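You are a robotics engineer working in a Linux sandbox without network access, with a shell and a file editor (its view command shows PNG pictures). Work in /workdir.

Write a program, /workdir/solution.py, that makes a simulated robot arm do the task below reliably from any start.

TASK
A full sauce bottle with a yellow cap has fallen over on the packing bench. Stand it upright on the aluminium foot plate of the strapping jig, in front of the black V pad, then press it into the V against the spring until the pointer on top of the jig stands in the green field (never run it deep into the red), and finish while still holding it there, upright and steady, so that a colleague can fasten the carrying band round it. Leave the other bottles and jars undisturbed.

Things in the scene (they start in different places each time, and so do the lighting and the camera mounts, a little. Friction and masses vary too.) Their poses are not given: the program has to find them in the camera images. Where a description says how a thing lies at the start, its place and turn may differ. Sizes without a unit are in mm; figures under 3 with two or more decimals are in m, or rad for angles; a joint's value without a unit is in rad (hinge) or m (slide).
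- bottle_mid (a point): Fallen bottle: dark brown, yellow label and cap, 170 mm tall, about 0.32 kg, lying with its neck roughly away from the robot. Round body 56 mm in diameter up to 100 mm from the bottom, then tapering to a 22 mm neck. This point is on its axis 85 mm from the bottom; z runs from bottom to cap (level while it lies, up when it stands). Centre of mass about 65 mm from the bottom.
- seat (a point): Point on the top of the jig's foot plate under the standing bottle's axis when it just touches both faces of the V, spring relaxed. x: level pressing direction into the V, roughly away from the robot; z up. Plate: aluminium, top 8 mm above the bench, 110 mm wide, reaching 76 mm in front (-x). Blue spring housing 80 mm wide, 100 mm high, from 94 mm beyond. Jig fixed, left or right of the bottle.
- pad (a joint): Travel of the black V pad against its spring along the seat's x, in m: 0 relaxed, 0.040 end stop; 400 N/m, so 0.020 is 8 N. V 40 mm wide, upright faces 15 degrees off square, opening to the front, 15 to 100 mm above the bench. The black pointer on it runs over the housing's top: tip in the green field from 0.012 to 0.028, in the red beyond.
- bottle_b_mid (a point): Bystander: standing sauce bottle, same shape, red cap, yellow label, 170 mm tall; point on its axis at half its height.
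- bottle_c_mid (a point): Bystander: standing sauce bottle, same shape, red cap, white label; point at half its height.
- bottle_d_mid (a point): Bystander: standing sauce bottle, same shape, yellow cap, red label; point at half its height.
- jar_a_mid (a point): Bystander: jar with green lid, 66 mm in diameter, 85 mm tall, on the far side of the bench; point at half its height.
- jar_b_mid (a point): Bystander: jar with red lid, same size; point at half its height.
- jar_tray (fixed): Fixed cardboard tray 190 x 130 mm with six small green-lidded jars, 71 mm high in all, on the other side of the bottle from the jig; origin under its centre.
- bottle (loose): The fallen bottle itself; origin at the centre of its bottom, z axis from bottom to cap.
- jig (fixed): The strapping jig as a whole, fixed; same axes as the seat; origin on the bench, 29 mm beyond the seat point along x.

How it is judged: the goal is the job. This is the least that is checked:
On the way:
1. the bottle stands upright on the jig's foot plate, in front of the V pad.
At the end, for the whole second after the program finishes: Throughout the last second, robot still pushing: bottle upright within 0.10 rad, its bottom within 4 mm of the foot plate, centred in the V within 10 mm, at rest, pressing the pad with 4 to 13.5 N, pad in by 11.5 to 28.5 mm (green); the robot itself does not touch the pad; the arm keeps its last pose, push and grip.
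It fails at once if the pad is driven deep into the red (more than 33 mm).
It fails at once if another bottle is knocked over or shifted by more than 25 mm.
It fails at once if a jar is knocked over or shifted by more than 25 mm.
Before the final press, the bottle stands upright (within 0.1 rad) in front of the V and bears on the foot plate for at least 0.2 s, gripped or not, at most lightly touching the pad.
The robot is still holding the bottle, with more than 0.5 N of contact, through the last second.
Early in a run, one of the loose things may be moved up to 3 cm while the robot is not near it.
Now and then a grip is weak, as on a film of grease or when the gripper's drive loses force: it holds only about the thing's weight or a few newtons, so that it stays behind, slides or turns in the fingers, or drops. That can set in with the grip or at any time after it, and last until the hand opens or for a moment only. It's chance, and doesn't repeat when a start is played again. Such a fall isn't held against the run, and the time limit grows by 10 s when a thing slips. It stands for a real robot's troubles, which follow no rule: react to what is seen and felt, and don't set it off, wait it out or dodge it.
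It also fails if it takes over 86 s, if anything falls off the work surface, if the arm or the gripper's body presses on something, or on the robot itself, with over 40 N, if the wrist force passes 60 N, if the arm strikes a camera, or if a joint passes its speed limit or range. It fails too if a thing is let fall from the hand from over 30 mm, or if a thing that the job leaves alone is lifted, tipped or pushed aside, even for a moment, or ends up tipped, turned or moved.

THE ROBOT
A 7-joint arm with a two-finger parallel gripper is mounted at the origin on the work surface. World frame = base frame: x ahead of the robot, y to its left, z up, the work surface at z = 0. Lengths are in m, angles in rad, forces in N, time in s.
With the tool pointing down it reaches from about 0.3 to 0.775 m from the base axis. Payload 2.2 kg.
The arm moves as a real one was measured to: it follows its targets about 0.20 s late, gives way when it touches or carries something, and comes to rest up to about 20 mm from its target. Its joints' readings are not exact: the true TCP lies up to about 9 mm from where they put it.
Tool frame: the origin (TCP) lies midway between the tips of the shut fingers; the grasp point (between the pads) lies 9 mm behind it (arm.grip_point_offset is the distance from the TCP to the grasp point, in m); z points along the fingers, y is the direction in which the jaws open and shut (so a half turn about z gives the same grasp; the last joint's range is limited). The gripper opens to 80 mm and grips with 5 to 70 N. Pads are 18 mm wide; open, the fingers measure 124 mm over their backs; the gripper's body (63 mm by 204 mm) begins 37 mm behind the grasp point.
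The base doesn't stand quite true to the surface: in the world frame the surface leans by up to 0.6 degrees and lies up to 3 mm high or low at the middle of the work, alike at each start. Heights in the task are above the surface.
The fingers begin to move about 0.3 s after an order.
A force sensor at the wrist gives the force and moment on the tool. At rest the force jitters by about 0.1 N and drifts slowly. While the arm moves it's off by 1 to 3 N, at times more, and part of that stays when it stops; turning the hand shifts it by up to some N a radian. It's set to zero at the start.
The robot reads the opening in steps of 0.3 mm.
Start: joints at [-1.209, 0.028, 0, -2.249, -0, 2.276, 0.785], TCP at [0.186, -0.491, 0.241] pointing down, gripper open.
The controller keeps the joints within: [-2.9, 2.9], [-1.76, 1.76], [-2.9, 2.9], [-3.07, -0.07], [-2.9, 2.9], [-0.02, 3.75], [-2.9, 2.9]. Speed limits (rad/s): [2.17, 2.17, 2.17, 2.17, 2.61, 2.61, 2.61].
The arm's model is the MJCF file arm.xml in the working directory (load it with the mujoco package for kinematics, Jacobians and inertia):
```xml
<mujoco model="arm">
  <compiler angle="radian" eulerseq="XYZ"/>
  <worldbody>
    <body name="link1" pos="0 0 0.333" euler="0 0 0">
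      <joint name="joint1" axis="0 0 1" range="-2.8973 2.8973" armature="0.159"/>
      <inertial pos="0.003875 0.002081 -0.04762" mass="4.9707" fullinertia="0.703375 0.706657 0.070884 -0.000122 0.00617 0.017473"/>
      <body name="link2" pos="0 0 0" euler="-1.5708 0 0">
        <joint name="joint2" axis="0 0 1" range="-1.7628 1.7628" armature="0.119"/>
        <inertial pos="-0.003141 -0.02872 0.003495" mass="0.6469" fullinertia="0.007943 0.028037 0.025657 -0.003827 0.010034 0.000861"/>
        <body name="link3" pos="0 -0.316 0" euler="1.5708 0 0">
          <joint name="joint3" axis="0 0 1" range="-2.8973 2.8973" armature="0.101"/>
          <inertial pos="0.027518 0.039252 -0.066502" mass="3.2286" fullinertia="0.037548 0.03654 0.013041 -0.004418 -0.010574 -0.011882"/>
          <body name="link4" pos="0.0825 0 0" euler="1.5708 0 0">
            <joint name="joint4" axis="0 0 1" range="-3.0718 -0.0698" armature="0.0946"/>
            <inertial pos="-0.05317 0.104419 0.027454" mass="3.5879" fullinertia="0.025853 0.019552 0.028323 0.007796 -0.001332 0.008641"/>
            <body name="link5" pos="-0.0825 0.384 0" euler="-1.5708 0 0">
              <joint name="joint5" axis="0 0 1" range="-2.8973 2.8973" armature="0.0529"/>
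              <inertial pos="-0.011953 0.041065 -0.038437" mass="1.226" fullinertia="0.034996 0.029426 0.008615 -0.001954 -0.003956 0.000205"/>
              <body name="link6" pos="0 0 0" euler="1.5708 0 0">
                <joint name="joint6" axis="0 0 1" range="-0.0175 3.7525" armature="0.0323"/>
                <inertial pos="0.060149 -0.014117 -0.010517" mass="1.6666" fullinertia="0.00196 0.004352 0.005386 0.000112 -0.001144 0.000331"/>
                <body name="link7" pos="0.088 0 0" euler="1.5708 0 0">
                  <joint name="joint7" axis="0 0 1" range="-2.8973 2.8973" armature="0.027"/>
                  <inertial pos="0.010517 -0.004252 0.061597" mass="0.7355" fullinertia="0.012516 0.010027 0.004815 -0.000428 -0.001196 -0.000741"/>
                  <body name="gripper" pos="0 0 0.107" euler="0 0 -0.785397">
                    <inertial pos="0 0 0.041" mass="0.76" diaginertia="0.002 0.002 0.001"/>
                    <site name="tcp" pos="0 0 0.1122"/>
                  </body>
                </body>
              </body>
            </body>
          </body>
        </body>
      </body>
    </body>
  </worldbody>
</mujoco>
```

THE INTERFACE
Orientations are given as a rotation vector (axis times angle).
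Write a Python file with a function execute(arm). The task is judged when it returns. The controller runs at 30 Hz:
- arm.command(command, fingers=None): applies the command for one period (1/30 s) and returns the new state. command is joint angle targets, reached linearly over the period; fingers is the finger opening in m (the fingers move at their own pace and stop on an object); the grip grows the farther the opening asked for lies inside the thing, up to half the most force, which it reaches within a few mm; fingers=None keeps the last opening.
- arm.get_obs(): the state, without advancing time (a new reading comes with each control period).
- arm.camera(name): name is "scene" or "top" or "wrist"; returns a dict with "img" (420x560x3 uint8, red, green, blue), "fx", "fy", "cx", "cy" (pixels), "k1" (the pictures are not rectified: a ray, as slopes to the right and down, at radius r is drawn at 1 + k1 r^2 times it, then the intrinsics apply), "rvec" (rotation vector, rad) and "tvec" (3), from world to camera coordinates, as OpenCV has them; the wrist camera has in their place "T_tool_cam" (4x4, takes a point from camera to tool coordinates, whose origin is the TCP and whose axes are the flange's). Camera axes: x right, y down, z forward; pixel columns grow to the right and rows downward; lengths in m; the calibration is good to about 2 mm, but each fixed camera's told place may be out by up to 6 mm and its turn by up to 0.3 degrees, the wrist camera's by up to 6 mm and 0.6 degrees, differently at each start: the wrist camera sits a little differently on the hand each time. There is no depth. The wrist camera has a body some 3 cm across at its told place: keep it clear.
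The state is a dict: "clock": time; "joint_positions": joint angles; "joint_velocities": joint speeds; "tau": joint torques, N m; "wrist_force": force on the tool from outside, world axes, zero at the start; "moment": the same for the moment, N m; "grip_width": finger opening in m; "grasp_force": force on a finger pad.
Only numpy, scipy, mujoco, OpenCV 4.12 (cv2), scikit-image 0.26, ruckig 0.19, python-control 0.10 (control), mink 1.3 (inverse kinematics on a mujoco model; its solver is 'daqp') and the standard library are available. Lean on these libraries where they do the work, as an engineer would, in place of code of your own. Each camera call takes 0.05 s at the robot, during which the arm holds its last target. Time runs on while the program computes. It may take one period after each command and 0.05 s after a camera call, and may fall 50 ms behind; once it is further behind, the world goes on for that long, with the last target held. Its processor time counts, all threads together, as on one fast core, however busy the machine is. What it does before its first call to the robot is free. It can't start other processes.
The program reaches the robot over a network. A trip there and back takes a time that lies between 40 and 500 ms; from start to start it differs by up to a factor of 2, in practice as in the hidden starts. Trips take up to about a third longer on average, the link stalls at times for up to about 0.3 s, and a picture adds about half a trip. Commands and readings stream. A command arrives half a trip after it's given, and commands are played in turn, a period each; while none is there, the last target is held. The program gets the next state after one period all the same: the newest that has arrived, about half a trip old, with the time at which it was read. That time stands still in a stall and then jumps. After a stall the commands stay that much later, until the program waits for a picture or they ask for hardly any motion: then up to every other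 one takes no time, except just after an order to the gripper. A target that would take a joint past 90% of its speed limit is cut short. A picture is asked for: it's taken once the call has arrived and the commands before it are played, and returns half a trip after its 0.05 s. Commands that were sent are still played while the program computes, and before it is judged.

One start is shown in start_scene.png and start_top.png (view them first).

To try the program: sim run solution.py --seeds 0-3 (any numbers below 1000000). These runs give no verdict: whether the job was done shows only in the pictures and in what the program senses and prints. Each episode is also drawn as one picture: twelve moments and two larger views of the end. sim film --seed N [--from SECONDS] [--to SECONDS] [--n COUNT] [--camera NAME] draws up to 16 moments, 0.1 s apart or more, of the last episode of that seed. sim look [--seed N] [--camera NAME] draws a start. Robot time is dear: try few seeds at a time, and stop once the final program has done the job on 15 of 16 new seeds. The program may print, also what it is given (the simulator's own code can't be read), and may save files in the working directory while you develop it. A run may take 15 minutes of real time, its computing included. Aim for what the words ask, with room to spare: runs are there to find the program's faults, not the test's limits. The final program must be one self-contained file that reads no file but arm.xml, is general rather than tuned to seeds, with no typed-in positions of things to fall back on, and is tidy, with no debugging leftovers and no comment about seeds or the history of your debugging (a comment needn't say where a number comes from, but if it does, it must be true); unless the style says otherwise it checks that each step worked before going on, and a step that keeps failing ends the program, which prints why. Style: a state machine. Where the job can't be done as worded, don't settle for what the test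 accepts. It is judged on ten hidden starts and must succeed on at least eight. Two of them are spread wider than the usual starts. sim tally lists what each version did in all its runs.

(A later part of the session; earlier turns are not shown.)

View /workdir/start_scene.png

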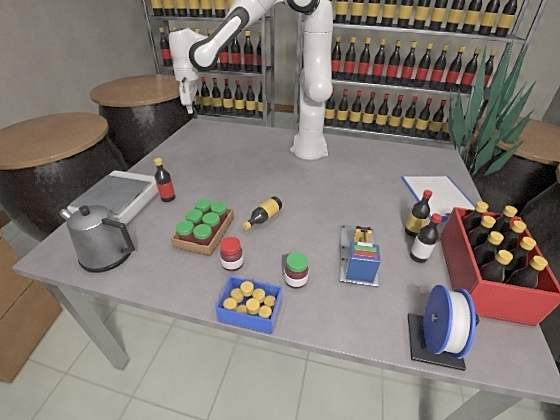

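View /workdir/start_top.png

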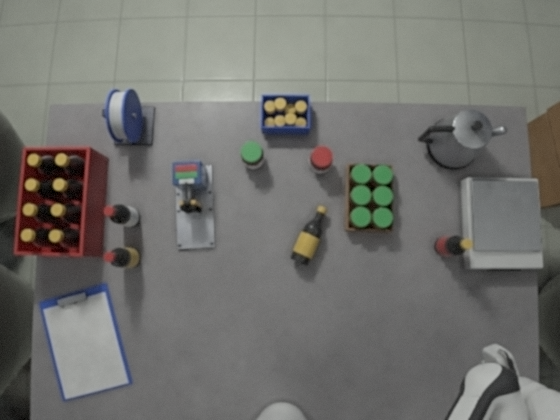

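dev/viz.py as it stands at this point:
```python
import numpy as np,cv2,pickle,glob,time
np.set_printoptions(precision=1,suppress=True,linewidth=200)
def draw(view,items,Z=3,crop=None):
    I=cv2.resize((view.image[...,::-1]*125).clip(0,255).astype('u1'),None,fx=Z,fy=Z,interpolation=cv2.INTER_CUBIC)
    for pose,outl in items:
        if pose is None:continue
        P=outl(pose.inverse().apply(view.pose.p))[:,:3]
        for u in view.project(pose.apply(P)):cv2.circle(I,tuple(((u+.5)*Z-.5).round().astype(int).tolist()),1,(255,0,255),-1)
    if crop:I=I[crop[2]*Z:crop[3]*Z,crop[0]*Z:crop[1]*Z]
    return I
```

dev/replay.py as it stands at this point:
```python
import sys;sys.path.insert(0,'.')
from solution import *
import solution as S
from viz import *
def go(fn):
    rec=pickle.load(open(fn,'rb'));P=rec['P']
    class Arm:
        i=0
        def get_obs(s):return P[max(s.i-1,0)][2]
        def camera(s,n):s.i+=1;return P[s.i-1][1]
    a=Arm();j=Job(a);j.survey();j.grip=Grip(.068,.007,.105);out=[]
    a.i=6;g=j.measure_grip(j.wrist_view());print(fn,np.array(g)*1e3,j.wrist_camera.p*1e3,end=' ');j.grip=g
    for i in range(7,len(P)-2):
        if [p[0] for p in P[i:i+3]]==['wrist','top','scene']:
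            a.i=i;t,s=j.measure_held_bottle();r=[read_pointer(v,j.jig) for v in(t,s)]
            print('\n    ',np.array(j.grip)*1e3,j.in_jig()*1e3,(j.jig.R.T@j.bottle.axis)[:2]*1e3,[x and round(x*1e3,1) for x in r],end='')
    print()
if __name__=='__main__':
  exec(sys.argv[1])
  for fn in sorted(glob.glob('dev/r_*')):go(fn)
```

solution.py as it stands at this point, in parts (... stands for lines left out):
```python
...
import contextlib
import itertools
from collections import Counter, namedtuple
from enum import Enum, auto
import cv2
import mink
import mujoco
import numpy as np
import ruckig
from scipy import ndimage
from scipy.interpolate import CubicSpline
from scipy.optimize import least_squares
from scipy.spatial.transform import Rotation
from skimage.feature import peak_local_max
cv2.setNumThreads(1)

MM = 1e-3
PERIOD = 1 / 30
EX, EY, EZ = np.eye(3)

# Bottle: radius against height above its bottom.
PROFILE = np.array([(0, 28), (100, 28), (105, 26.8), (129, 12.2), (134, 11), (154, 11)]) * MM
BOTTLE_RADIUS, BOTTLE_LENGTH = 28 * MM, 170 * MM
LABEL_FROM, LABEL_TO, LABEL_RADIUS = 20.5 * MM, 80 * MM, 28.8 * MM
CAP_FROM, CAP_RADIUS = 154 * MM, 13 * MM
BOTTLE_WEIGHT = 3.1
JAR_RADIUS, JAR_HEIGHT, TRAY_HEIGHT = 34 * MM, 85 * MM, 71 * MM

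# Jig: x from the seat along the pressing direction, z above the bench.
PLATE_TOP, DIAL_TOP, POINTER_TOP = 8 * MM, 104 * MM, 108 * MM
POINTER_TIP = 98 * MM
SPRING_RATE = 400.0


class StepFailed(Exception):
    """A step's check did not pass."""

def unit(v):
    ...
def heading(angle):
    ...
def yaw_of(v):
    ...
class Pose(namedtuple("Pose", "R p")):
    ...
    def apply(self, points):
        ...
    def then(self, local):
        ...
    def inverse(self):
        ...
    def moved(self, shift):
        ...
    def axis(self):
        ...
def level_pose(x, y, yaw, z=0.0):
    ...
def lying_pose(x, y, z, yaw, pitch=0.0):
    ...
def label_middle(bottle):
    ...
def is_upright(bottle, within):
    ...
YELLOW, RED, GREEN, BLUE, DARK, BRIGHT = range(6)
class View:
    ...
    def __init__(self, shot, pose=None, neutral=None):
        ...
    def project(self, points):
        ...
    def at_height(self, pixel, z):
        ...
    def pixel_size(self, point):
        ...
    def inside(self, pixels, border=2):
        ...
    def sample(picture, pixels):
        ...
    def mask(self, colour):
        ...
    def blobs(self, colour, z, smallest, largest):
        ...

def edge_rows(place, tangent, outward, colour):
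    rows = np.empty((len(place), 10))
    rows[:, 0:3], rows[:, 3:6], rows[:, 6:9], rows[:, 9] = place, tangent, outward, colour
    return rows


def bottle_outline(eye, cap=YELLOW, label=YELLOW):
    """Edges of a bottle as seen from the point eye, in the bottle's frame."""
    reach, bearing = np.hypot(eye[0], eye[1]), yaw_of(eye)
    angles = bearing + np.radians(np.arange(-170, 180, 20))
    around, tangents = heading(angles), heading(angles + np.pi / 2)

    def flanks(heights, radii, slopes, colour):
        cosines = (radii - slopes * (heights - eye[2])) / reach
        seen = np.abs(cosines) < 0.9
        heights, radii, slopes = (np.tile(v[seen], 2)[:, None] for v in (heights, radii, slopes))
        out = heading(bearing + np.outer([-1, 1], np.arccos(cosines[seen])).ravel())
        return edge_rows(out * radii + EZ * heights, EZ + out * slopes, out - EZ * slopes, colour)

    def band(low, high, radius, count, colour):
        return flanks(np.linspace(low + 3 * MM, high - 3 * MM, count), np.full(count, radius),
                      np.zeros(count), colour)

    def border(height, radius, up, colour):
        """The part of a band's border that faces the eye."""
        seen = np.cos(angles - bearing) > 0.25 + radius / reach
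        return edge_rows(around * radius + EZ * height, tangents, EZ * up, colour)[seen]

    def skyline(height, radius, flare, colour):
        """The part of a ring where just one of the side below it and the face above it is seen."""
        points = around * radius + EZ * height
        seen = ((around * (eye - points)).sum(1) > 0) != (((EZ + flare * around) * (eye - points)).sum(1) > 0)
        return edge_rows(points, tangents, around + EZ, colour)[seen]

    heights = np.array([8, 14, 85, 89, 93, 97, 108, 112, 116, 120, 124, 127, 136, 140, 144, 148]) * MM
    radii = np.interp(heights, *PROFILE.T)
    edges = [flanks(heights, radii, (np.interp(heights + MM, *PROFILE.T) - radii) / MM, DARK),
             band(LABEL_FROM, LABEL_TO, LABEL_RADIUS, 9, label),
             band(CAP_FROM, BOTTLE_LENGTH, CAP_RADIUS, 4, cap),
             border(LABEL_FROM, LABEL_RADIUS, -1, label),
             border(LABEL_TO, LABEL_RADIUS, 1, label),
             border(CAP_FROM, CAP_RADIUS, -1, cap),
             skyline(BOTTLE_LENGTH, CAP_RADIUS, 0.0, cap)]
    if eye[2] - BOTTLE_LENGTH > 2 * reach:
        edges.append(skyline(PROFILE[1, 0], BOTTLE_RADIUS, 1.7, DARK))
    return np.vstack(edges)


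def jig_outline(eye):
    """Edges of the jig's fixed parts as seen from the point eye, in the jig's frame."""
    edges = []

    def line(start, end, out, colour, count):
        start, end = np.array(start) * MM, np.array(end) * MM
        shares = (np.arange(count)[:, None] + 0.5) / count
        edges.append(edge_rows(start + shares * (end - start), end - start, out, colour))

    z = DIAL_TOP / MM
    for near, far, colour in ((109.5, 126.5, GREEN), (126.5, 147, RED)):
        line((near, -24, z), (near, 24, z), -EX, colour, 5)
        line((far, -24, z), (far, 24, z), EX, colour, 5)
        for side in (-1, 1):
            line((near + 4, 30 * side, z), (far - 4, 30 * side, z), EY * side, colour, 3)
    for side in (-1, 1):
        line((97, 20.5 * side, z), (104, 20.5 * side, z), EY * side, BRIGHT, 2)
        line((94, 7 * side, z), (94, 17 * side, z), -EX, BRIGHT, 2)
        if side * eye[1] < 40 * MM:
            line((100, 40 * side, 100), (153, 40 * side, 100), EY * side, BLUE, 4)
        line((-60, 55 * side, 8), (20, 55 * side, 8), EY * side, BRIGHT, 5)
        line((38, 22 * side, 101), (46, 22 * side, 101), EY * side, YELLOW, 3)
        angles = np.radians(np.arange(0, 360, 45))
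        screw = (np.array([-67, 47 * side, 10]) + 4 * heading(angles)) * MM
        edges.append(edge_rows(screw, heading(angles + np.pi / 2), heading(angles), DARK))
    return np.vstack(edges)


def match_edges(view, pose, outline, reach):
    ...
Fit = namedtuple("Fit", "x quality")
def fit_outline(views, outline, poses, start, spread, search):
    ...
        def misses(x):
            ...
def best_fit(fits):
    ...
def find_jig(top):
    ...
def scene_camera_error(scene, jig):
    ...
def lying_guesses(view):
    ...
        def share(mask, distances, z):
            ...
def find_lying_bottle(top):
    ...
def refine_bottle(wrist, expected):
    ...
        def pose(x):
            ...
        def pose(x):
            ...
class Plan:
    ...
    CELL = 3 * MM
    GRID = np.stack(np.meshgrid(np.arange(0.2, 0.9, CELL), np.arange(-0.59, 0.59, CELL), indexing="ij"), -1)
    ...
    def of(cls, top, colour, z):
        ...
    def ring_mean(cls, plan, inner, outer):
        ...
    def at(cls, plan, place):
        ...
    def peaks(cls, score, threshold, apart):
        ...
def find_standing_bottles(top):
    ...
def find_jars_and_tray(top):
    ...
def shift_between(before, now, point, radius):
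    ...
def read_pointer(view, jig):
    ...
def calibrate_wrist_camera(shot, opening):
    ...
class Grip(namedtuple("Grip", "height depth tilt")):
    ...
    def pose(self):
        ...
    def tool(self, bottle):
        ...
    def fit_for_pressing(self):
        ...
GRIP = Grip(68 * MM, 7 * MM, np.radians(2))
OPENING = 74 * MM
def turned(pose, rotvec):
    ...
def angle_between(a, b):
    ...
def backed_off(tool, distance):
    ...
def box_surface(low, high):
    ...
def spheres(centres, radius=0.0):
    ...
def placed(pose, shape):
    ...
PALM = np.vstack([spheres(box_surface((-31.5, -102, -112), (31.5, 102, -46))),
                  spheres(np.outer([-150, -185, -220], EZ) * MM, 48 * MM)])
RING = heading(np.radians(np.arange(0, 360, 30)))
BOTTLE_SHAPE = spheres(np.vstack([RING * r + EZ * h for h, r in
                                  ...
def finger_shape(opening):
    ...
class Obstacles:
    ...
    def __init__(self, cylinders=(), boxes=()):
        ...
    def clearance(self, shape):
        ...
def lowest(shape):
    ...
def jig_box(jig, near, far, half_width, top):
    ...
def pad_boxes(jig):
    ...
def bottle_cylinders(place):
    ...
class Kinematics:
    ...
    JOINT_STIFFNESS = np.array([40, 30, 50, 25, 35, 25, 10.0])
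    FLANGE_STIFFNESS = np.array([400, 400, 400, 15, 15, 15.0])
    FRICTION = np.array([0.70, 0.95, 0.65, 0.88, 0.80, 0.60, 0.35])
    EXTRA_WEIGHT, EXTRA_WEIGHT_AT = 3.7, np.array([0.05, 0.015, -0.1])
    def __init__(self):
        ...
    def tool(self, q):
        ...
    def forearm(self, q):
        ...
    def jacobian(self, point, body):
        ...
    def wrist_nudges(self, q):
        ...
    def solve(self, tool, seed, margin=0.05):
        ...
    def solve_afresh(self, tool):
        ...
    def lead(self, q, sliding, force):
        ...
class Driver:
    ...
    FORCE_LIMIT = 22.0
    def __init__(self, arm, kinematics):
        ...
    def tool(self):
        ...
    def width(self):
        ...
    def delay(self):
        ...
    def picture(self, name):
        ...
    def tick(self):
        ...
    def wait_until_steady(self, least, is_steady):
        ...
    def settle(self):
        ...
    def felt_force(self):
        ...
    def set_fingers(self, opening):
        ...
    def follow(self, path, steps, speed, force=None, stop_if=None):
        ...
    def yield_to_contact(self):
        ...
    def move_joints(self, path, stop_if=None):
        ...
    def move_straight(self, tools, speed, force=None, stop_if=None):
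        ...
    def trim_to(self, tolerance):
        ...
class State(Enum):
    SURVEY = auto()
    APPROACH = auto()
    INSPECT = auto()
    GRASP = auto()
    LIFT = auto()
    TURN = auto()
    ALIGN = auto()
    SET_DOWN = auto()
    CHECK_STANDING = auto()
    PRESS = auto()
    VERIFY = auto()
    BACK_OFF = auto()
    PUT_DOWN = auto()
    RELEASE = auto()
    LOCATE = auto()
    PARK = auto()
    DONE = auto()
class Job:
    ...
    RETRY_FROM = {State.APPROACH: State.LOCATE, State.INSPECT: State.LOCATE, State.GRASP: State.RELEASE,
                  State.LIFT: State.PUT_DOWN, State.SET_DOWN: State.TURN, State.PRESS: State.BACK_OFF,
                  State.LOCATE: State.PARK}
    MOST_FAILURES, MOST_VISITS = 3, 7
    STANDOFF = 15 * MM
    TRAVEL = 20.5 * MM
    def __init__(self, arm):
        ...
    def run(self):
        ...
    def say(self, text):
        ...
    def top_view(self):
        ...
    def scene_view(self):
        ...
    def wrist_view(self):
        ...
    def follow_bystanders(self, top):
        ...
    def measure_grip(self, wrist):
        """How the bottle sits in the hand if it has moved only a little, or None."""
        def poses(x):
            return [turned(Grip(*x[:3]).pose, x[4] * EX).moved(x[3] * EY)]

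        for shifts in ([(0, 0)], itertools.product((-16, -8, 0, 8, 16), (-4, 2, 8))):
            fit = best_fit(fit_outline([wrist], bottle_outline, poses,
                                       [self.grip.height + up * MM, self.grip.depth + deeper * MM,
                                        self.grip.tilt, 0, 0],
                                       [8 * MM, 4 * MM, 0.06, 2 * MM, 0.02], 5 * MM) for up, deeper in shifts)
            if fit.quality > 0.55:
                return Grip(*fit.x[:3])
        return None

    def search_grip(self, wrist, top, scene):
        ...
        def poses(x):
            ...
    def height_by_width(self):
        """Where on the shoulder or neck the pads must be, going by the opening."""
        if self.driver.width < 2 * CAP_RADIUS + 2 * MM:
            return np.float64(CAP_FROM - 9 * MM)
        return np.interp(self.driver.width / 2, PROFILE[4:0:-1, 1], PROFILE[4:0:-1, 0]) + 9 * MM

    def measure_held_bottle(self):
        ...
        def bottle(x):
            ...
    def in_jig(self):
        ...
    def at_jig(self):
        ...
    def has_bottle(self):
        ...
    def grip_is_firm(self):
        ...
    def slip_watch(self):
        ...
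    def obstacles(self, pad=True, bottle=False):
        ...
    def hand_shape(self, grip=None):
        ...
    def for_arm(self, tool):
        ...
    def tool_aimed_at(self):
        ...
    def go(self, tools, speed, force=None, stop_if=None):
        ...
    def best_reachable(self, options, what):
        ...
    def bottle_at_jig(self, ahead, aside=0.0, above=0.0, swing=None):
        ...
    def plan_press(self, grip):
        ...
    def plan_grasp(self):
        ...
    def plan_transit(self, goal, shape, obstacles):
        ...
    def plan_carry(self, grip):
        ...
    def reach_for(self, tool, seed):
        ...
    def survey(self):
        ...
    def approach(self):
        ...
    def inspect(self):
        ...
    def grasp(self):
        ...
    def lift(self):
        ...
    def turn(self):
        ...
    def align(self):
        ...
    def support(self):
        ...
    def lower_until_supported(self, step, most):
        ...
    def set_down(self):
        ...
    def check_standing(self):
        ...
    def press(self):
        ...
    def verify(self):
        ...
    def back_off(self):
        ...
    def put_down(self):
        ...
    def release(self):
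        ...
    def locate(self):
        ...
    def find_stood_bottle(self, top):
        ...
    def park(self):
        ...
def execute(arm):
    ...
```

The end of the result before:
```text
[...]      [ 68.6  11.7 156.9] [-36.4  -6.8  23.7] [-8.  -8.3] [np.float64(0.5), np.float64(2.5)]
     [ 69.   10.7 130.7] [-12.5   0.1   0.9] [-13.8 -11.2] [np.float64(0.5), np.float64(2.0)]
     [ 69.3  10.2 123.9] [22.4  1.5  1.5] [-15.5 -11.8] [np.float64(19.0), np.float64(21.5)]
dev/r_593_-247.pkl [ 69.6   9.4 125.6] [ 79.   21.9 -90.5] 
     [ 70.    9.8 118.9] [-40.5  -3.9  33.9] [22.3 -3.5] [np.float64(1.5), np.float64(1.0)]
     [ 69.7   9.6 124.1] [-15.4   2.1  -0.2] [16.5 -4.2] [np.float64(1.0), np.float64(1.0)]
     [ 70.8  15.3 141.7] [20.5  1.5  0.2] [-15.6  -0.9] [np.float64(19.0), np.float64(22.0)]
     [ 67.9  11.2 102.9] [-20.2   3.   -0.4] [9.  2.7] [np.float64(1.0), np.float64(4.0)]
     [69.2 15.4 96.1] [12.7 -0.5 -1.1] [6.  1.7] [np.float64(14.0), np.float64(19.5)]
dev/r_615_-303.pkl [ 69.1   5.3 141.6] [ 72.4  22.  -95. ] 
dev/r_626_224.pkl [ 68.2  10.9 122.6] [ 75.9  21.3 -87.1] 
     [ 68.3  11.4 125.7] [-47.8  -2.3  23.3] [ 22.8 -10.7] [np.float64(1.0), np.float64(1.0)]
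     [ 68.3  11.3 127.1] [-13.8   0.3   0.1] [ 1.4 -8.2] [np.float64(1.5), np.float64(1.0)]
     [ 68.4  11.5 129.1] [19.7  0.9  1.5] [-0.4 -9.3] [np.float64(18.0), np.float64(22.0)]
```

```bash
cd /workdir; cat > dev/ed.py <<'E'
s=open('solution.py').read()
def R(a,b):
    global s
    assert s.count(a)==1,(s.count(a),a);s=s.replace(a,b)
R("def bottle_outline(eye, cap=YELLOW, label=YELLOW):","def bottle_outline(eye, cap=YELLOW, label=YELLOW,\n                   glass=(8, 14, 85, 89, 93, 97, 108, 112, 116, 120, 124, 127, 136, 140, 144, 148)):")
R('''eye, in the bottle's frame."""''','''eye, in the bottle's frame; glass lists heights in mm."""''')
R("np.array([8, 14, 85, 89, 93, 97, 108, 112, 116, 120, 124, 127, 136, 140, 144, 148]) * MM","np.array(glass) * MM")
R("def jig_outline","""def held_outline(eye):
    \"\"\"The edges above the fingers, closely spaced, for the wrist camera's view of a held bottle.\"\"\"
    rows = bottle_outline(eye, glass=np.arange(95, 151, 1.5))
    return rows[rows[:, 2] > 90 * MM]


def jig_outline""")
R("fit_outline([wrist], bottle_outline, poses,\n                                       [self.grip","fit_outline([wrist], held_outline, poses,\n                                       [self.grip")
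R("8 * MM, 104 * MM, 108 * MM","8 * MM, 102.5 * MM, 108 * MM")
R("POINTER_TIP = 98 * MM","POINTER_TIP = 99 * MM")
open('solution.py','w').write(s)
E
python dev/ed.py; cat > dev/t15.py <<'E'
import sys;sys.path.insert(0,'.')
from solution import *
from viz import *
import matplotlib;matplotlib.use('Agg');import matplotlib.pyplot as plt
f,ax=plt.subplots(2,1,figsize=(14,11))
for fn in sorted(glob.glob('dev/r_*')):
  P=pickle.load(open(fn,'rb'))['P'];cam=calibrate_wrist_camera(P[2][1],.0805)
  for i in (6,7):
    if i>=len(P):continue
    v=View(P[i][1],cam,View(P[2][1],cam).neutral)
    ps=lambda x:[turned(Grip(*x[:3]).pose, x[4] * EX).moved(x[3] * EY)]
    ft=fit_outline([v],held_outline,ps,[.053 if '557' in fn else .068,.008,.105,0,0],[8*MM,4*MM,.0005,2*MM,.02],5*MM);b=ps(ft.x)[0];print(fn,ft.x*1e3,ft.quality)
    eye=b.inverse().apply(v.pose.p);rho=np.hypot(*eye[:2]);be=yaw_of(eye);H=np.arange(90,153,1.);O=[]
    for h in H:
        r0=np.interp(h*MM,*PROFILE.T);sl=(np.interp(h*MM+MM,*PROFILE.T)-r0)/MM;o=[]
        for s in(-1,1):
            out=heading(be+s*np.arccos((r0-sl*(h*MM-eye[2]))/rho));rs=r0+np.arange(-2,2,.05)*MM
            pr=v.sample(v.maps[DARK],v.project(b.apply(rs[:,None]*out+EZ*h*MM)));o.append((rs[ndimage.gaussian_filter1d(pr,4,order=1).argmin()]-r0)*1e3)
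        O.append(np.mean(o))
    ax[i-6].plot(H,O,label=fn);ax[i-6].grid(True)
ax[0].legend();plt.tight_layout();plt.savefig('dev/m.png',dpi=80)
E
python dev/t15.py
```

View /workdir/dev/m.png

```text
dev/r_557_-188.pkl [ 51.8  10.4 105.   -0.3  -6. ] 0.9824561403508771
dev/r_557_-188.pkl [ 52.1  12.2 105.    0.6  -9.6] 1.0
dev/r_578_307.pkl [ 69.4  12.3 105.   -0.2   2.6] 0.9029974605710733
dev/r_578_307.pkl [ 69.6  11.  105.   -0.8   3.4] 0.937761474223364
dev/r_593_-247.pkl [ 70.   11.  105.   -0.5   6.7] 0.962876132615502
dev/r_593_-247.pkl [ 70.2  10.8 105.   -0.9   7.8] 0.9339305525497785
dev/r_615_-303.pkl [ 69.8   8.2 105.   -0.   -0.9] 0.958995028545982
dev/r_626_224.pkl [ 68.3  12.1 105.   -0.3   0.1] 0.9168461467090406
dev/r_626_224.pkl [ 68.6  12.7 105.   -0.4   1.5] 0.9078947368421053
```

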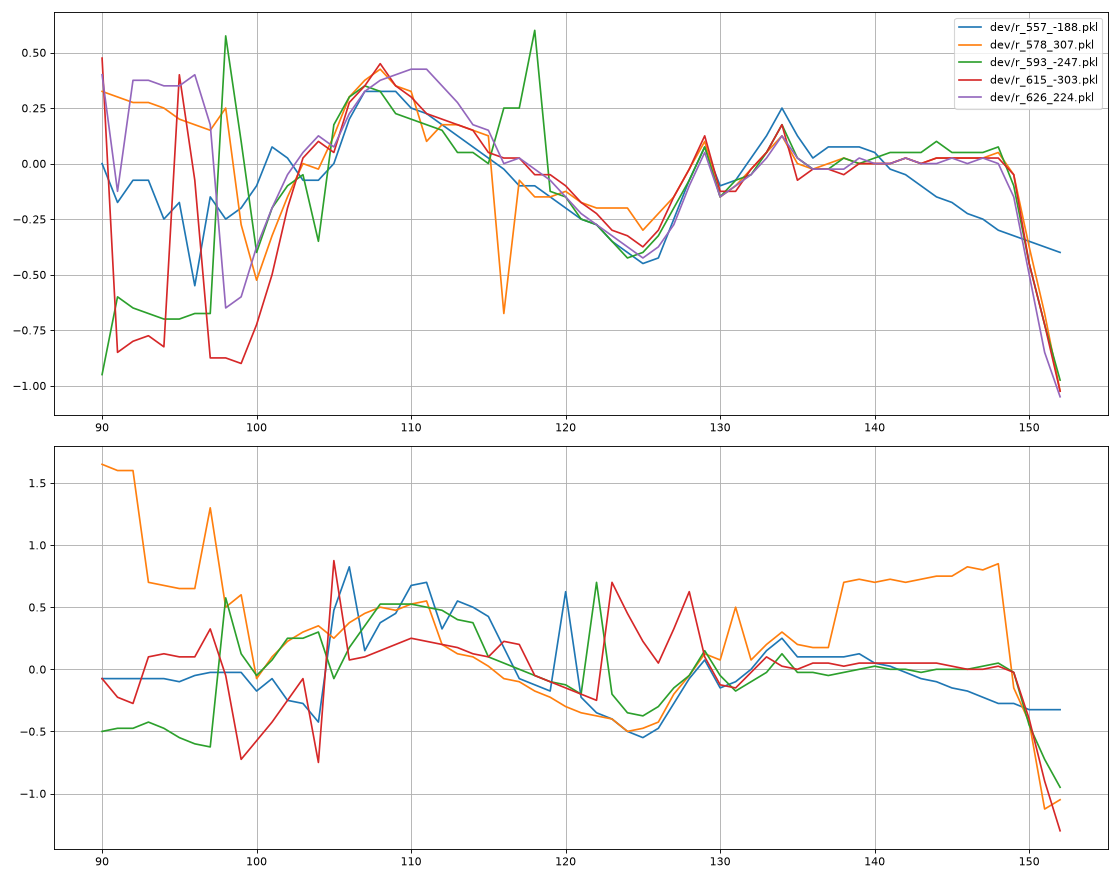

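```bash
cd /workdir; cat > dev/ed.py <<'E'
s=open('solution.py').read()
def R(a,b):
    global s
    assert s.count(a)==1,(s.count(a),a);s=s.replace(a,b)
R("[(0, 28), (100, 28), (105, 26.8), (129, 12.2), (134, 11), (154, 11)]","[(0, 28), (99, 28), (103, 27.3), (107, 25.9), (116, 20.1), (125, 14.2),\n                    (129, 12.2), (133, 11.2), (137, 11), (154, 11)]")
R("PROFILE[4:0:-1, 1], PROFILE[4:0:-1, 0]","PROFILE[-2:0:-1, 1], PROFILE[-2:0:-1, 0]")
R("np.arange(95, 151, 1.5)","np.arange(99, 149, 1.5)")
open('solution.py','w').write(s)
E
python dev/ed.py; cat > dev/t16.py <<'E'
import sys;sys.path.insert(0,'.')
from solution import *
import solution as S
from viz import *
K=Kinematics();RS=[pickle.load(open(fn,'rb')) for fn in sorted(glob.glob('dev/r_*'))]
for R_,F,T,C in[(28.8,20.5,80,154),(28.5,20.5,80,154),(28.3,21,80,154),(28.3,21.5,79.5,153),(28.4,20,78.5,152.5)]:
  S.LABEL_RADIUS,S.LABEL_FROM,S.LABEL_TO,S.CAP_FROM=np.array([R_,F,T,C])*MM;O=[]
  for rec in RS:
    P=rec['P'];cam=calibrate_wrist_camera(P[2][1],.0805);nt=View(P[2][1],cam).neutral
    v=View(P[5][1],K.tool(P[5][2]['joint_positions']).then(cam),nt);b=refine_bottle(v,find_lying_bottle(View(P[0][1])))
    o=next(l[1] for l in rec['L'] if l[1]['grasp_force']>20);t=K.tool(o['joint_positions']);bt=t.inverse().then(b)
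    h=-bt.p[0]/bt.axis[0];pred=np.array([h,-(bt.p+h*bt.axis)[2],-np.arcsin(bt.axis[2])])
    ps=lambda x:[turned(Grip(*x[:3]).pose, x[4] * EX).moved(x[3] * EY)]
    ft=fit_outline([View(P[6][1],cam,nt)],held_outline,ps,[*pred,0,0],[8*MM,4*MM,.06,2*MM,.02],5*MM)
    O.append(np.r_[pred,ft.x[:3],b.axis[2],(bt.p+h*bt.axis)[1]]*1e3)
  print(R_,F,T,C);print(np.array(O))
E
python dev/t16.py; python dev/replay.py pass
```

```text
28.8 20.5 80 154
[[ 52.2   7.3 104.4  51.8  10.2 115.1  -5.8  -0.7]
 [ 68.5   6.2 104.1  69.2  11.2 122.2  -2.2  -1. ]
 [ 69.3   6.  102.   69.9  10.8 111.2   8.2   0.3]
 [ 68.8   6.2 105.2  69.5   6.6 130.3   0.4  -0.1]
 [ 69.4   6.6 102.1  68.1  11.  123.1  -8.8  -0.9]]
28.5 20.5 80 154
[[ 52.2   8.1 102.5  51.8  10.3 113.9  -7.5  -0.6]
 [ 68.5   6.8 102.3  69.2  11.3 121.1  -4.   -0.8]
 [ 69.3   6.7 100.7  69.9  10.7 111.5   7.    0.3]
 [ 68.8   7.  102.4  69.5   6.7 128.7  -2.4  -0.1]
 [ 69.3   7.2 101.9  68.1  11.  123.7  -9.1  -0.9]]
28.3 21 80 154
[[ 52.3   9.   96.   51.8  10.6 110.4 -14.1  -0.5]
 [ 68.6   7.5  98.4  69.2  11.3 120.5  -7.9  -0.7]
 [ 69.4   7.3  94.8  69.9  10.7 111.2   1.3   0.4]
 [ 68.9   7.8  97.   69.5   6.6 128.9  -7.7  -0.2]
 [ 69.4   7.9  96.7  68.1  11.  122.4 -14.3  -0.9]]
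28.3 21.5 79.5 153
[[ 52.3   9.3  81.9  51.9  10.6 109.1 -28.4  -0.4]
 [ 68.    8.7  88.   69.2  11.2 122.3 -18.3  -0.7]
 [ 69.1   7.9  81.1  69.9  10.4 116.9 -11.5   0.4]
 [ 68.8   8.   84.2  69.5   6.7 127.3 -20.7  -0.2]
 [ 68.8   9.1  88.1  68.1  11.  123.4 -22.9  -0.6]]
28.4 20 78.5 152.5
[[ 52.    7.7  75.   51.9  10.6 109.8 -35.4  -0.6]
 [ 67.1   7.7  91.9  69.2  10.8 127.5 -14.4  -0.8]
 [ 68.3   7.   84.8  69.9  10.  121.6  -8.    0.4]
 [ 68.3   6.5  79.1  69.5   6.8 126.7 -25.6  -0.1]
 [ 68.    8.1  92.3  68.1  11.2 119.3 -18.7  -0.7]]
dev/r_557_-188.pkl [ 54.1   8.9 141.2] [ 76.3  23.5 -90.1] 
     [ 52.   11.2 124. ] [-40.1  -5.7  29.8] [13.5  2. ] [np.float64(-1.5), np.float64(0.5)]
     [ 51.8  10.8 129.3] [-13.9   1.5   0.6] [-4.5 -2.3] [np.float64(-1.0), np.float64(0.5)]
     [ 51.8  10.4 137.3] [25.7 -0.6  1.5] [-25.9  -1. ] [np.float64(20.0), np.float64(22.0)]
dev/r_578_307.pkl [ 69.2  11.3 121.4] [ 79.4  27.1 -91. ] 
     [ 69.4  11.1 115.2] [-39.9  -7.8  24. ] [21.8 -0.2] [np.float64(-0.5), np.float64(1.5)]
     [ 69.2  10.8 118.3] [-13.9  -0.2   0.8] [-4.7 -8.9] [np.float64(-0.5), np.float64(1.0)]
     [ 69.4  11.3 108.1] [20.5  1.4  1.4] [-2.4 -9.9] [np.float64(18.0), np.float64(20.5)]
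dev/r_593_-247.pkl [ 69.9  10.7 111.8] [ 79.   21.9 -90.5] 
     [ 70.   10.3 113.3] [-41.3  -4.   33.7] [27.3 -3. ] [np.float64(0.5), np.float64(0.0)]
     [ 69.7   9.8 118.8] [-16.3   1.8  -0.4] [21.5 -3. ] [np.float64(0.0), np.float64(0.0)]
     [ 70.9  15.6 136.9] [20.   1.4  0.4] [-11.9  -0.5] [np.float64(18.0), np.float64(21.0)]
     [ 67.5   9.4 122.5] [-16.1   3.6   0.2] [-14.9   0.1] [np.float64(0.0), np.float64(3.0)]
     [ 68.8  13.6 116.1] [16.7  0.2 -0.3] [-16.8  -1. ] [np.float64(13.0), np.float64(18.5)]
dev/r_615_-303.pkl [ 69.5   6.7 128.7] [ 72.4  22.  -95. ] 
dev/r_626_224.pkl [ 68.1  11.  122.7] [ 75.9  21.3 -87.1] 
     [ 68.4  11.  131.7] [-47.1  -2.5  23.2] [17.8 -9.9] [np.float64(0.0), np.float64(0.0)]
     [ 68.3  10.9 133.3] [-12.6   0.3   0.8] [-5.9 -8. ] [np.float64(0.5), np.float64(0.0)]
     [ 68.4  11.2 133.5] [20.5  1.   1.5] [-4.9 -9.7] [np.float64(17.0), np.float64(21.0)]
```

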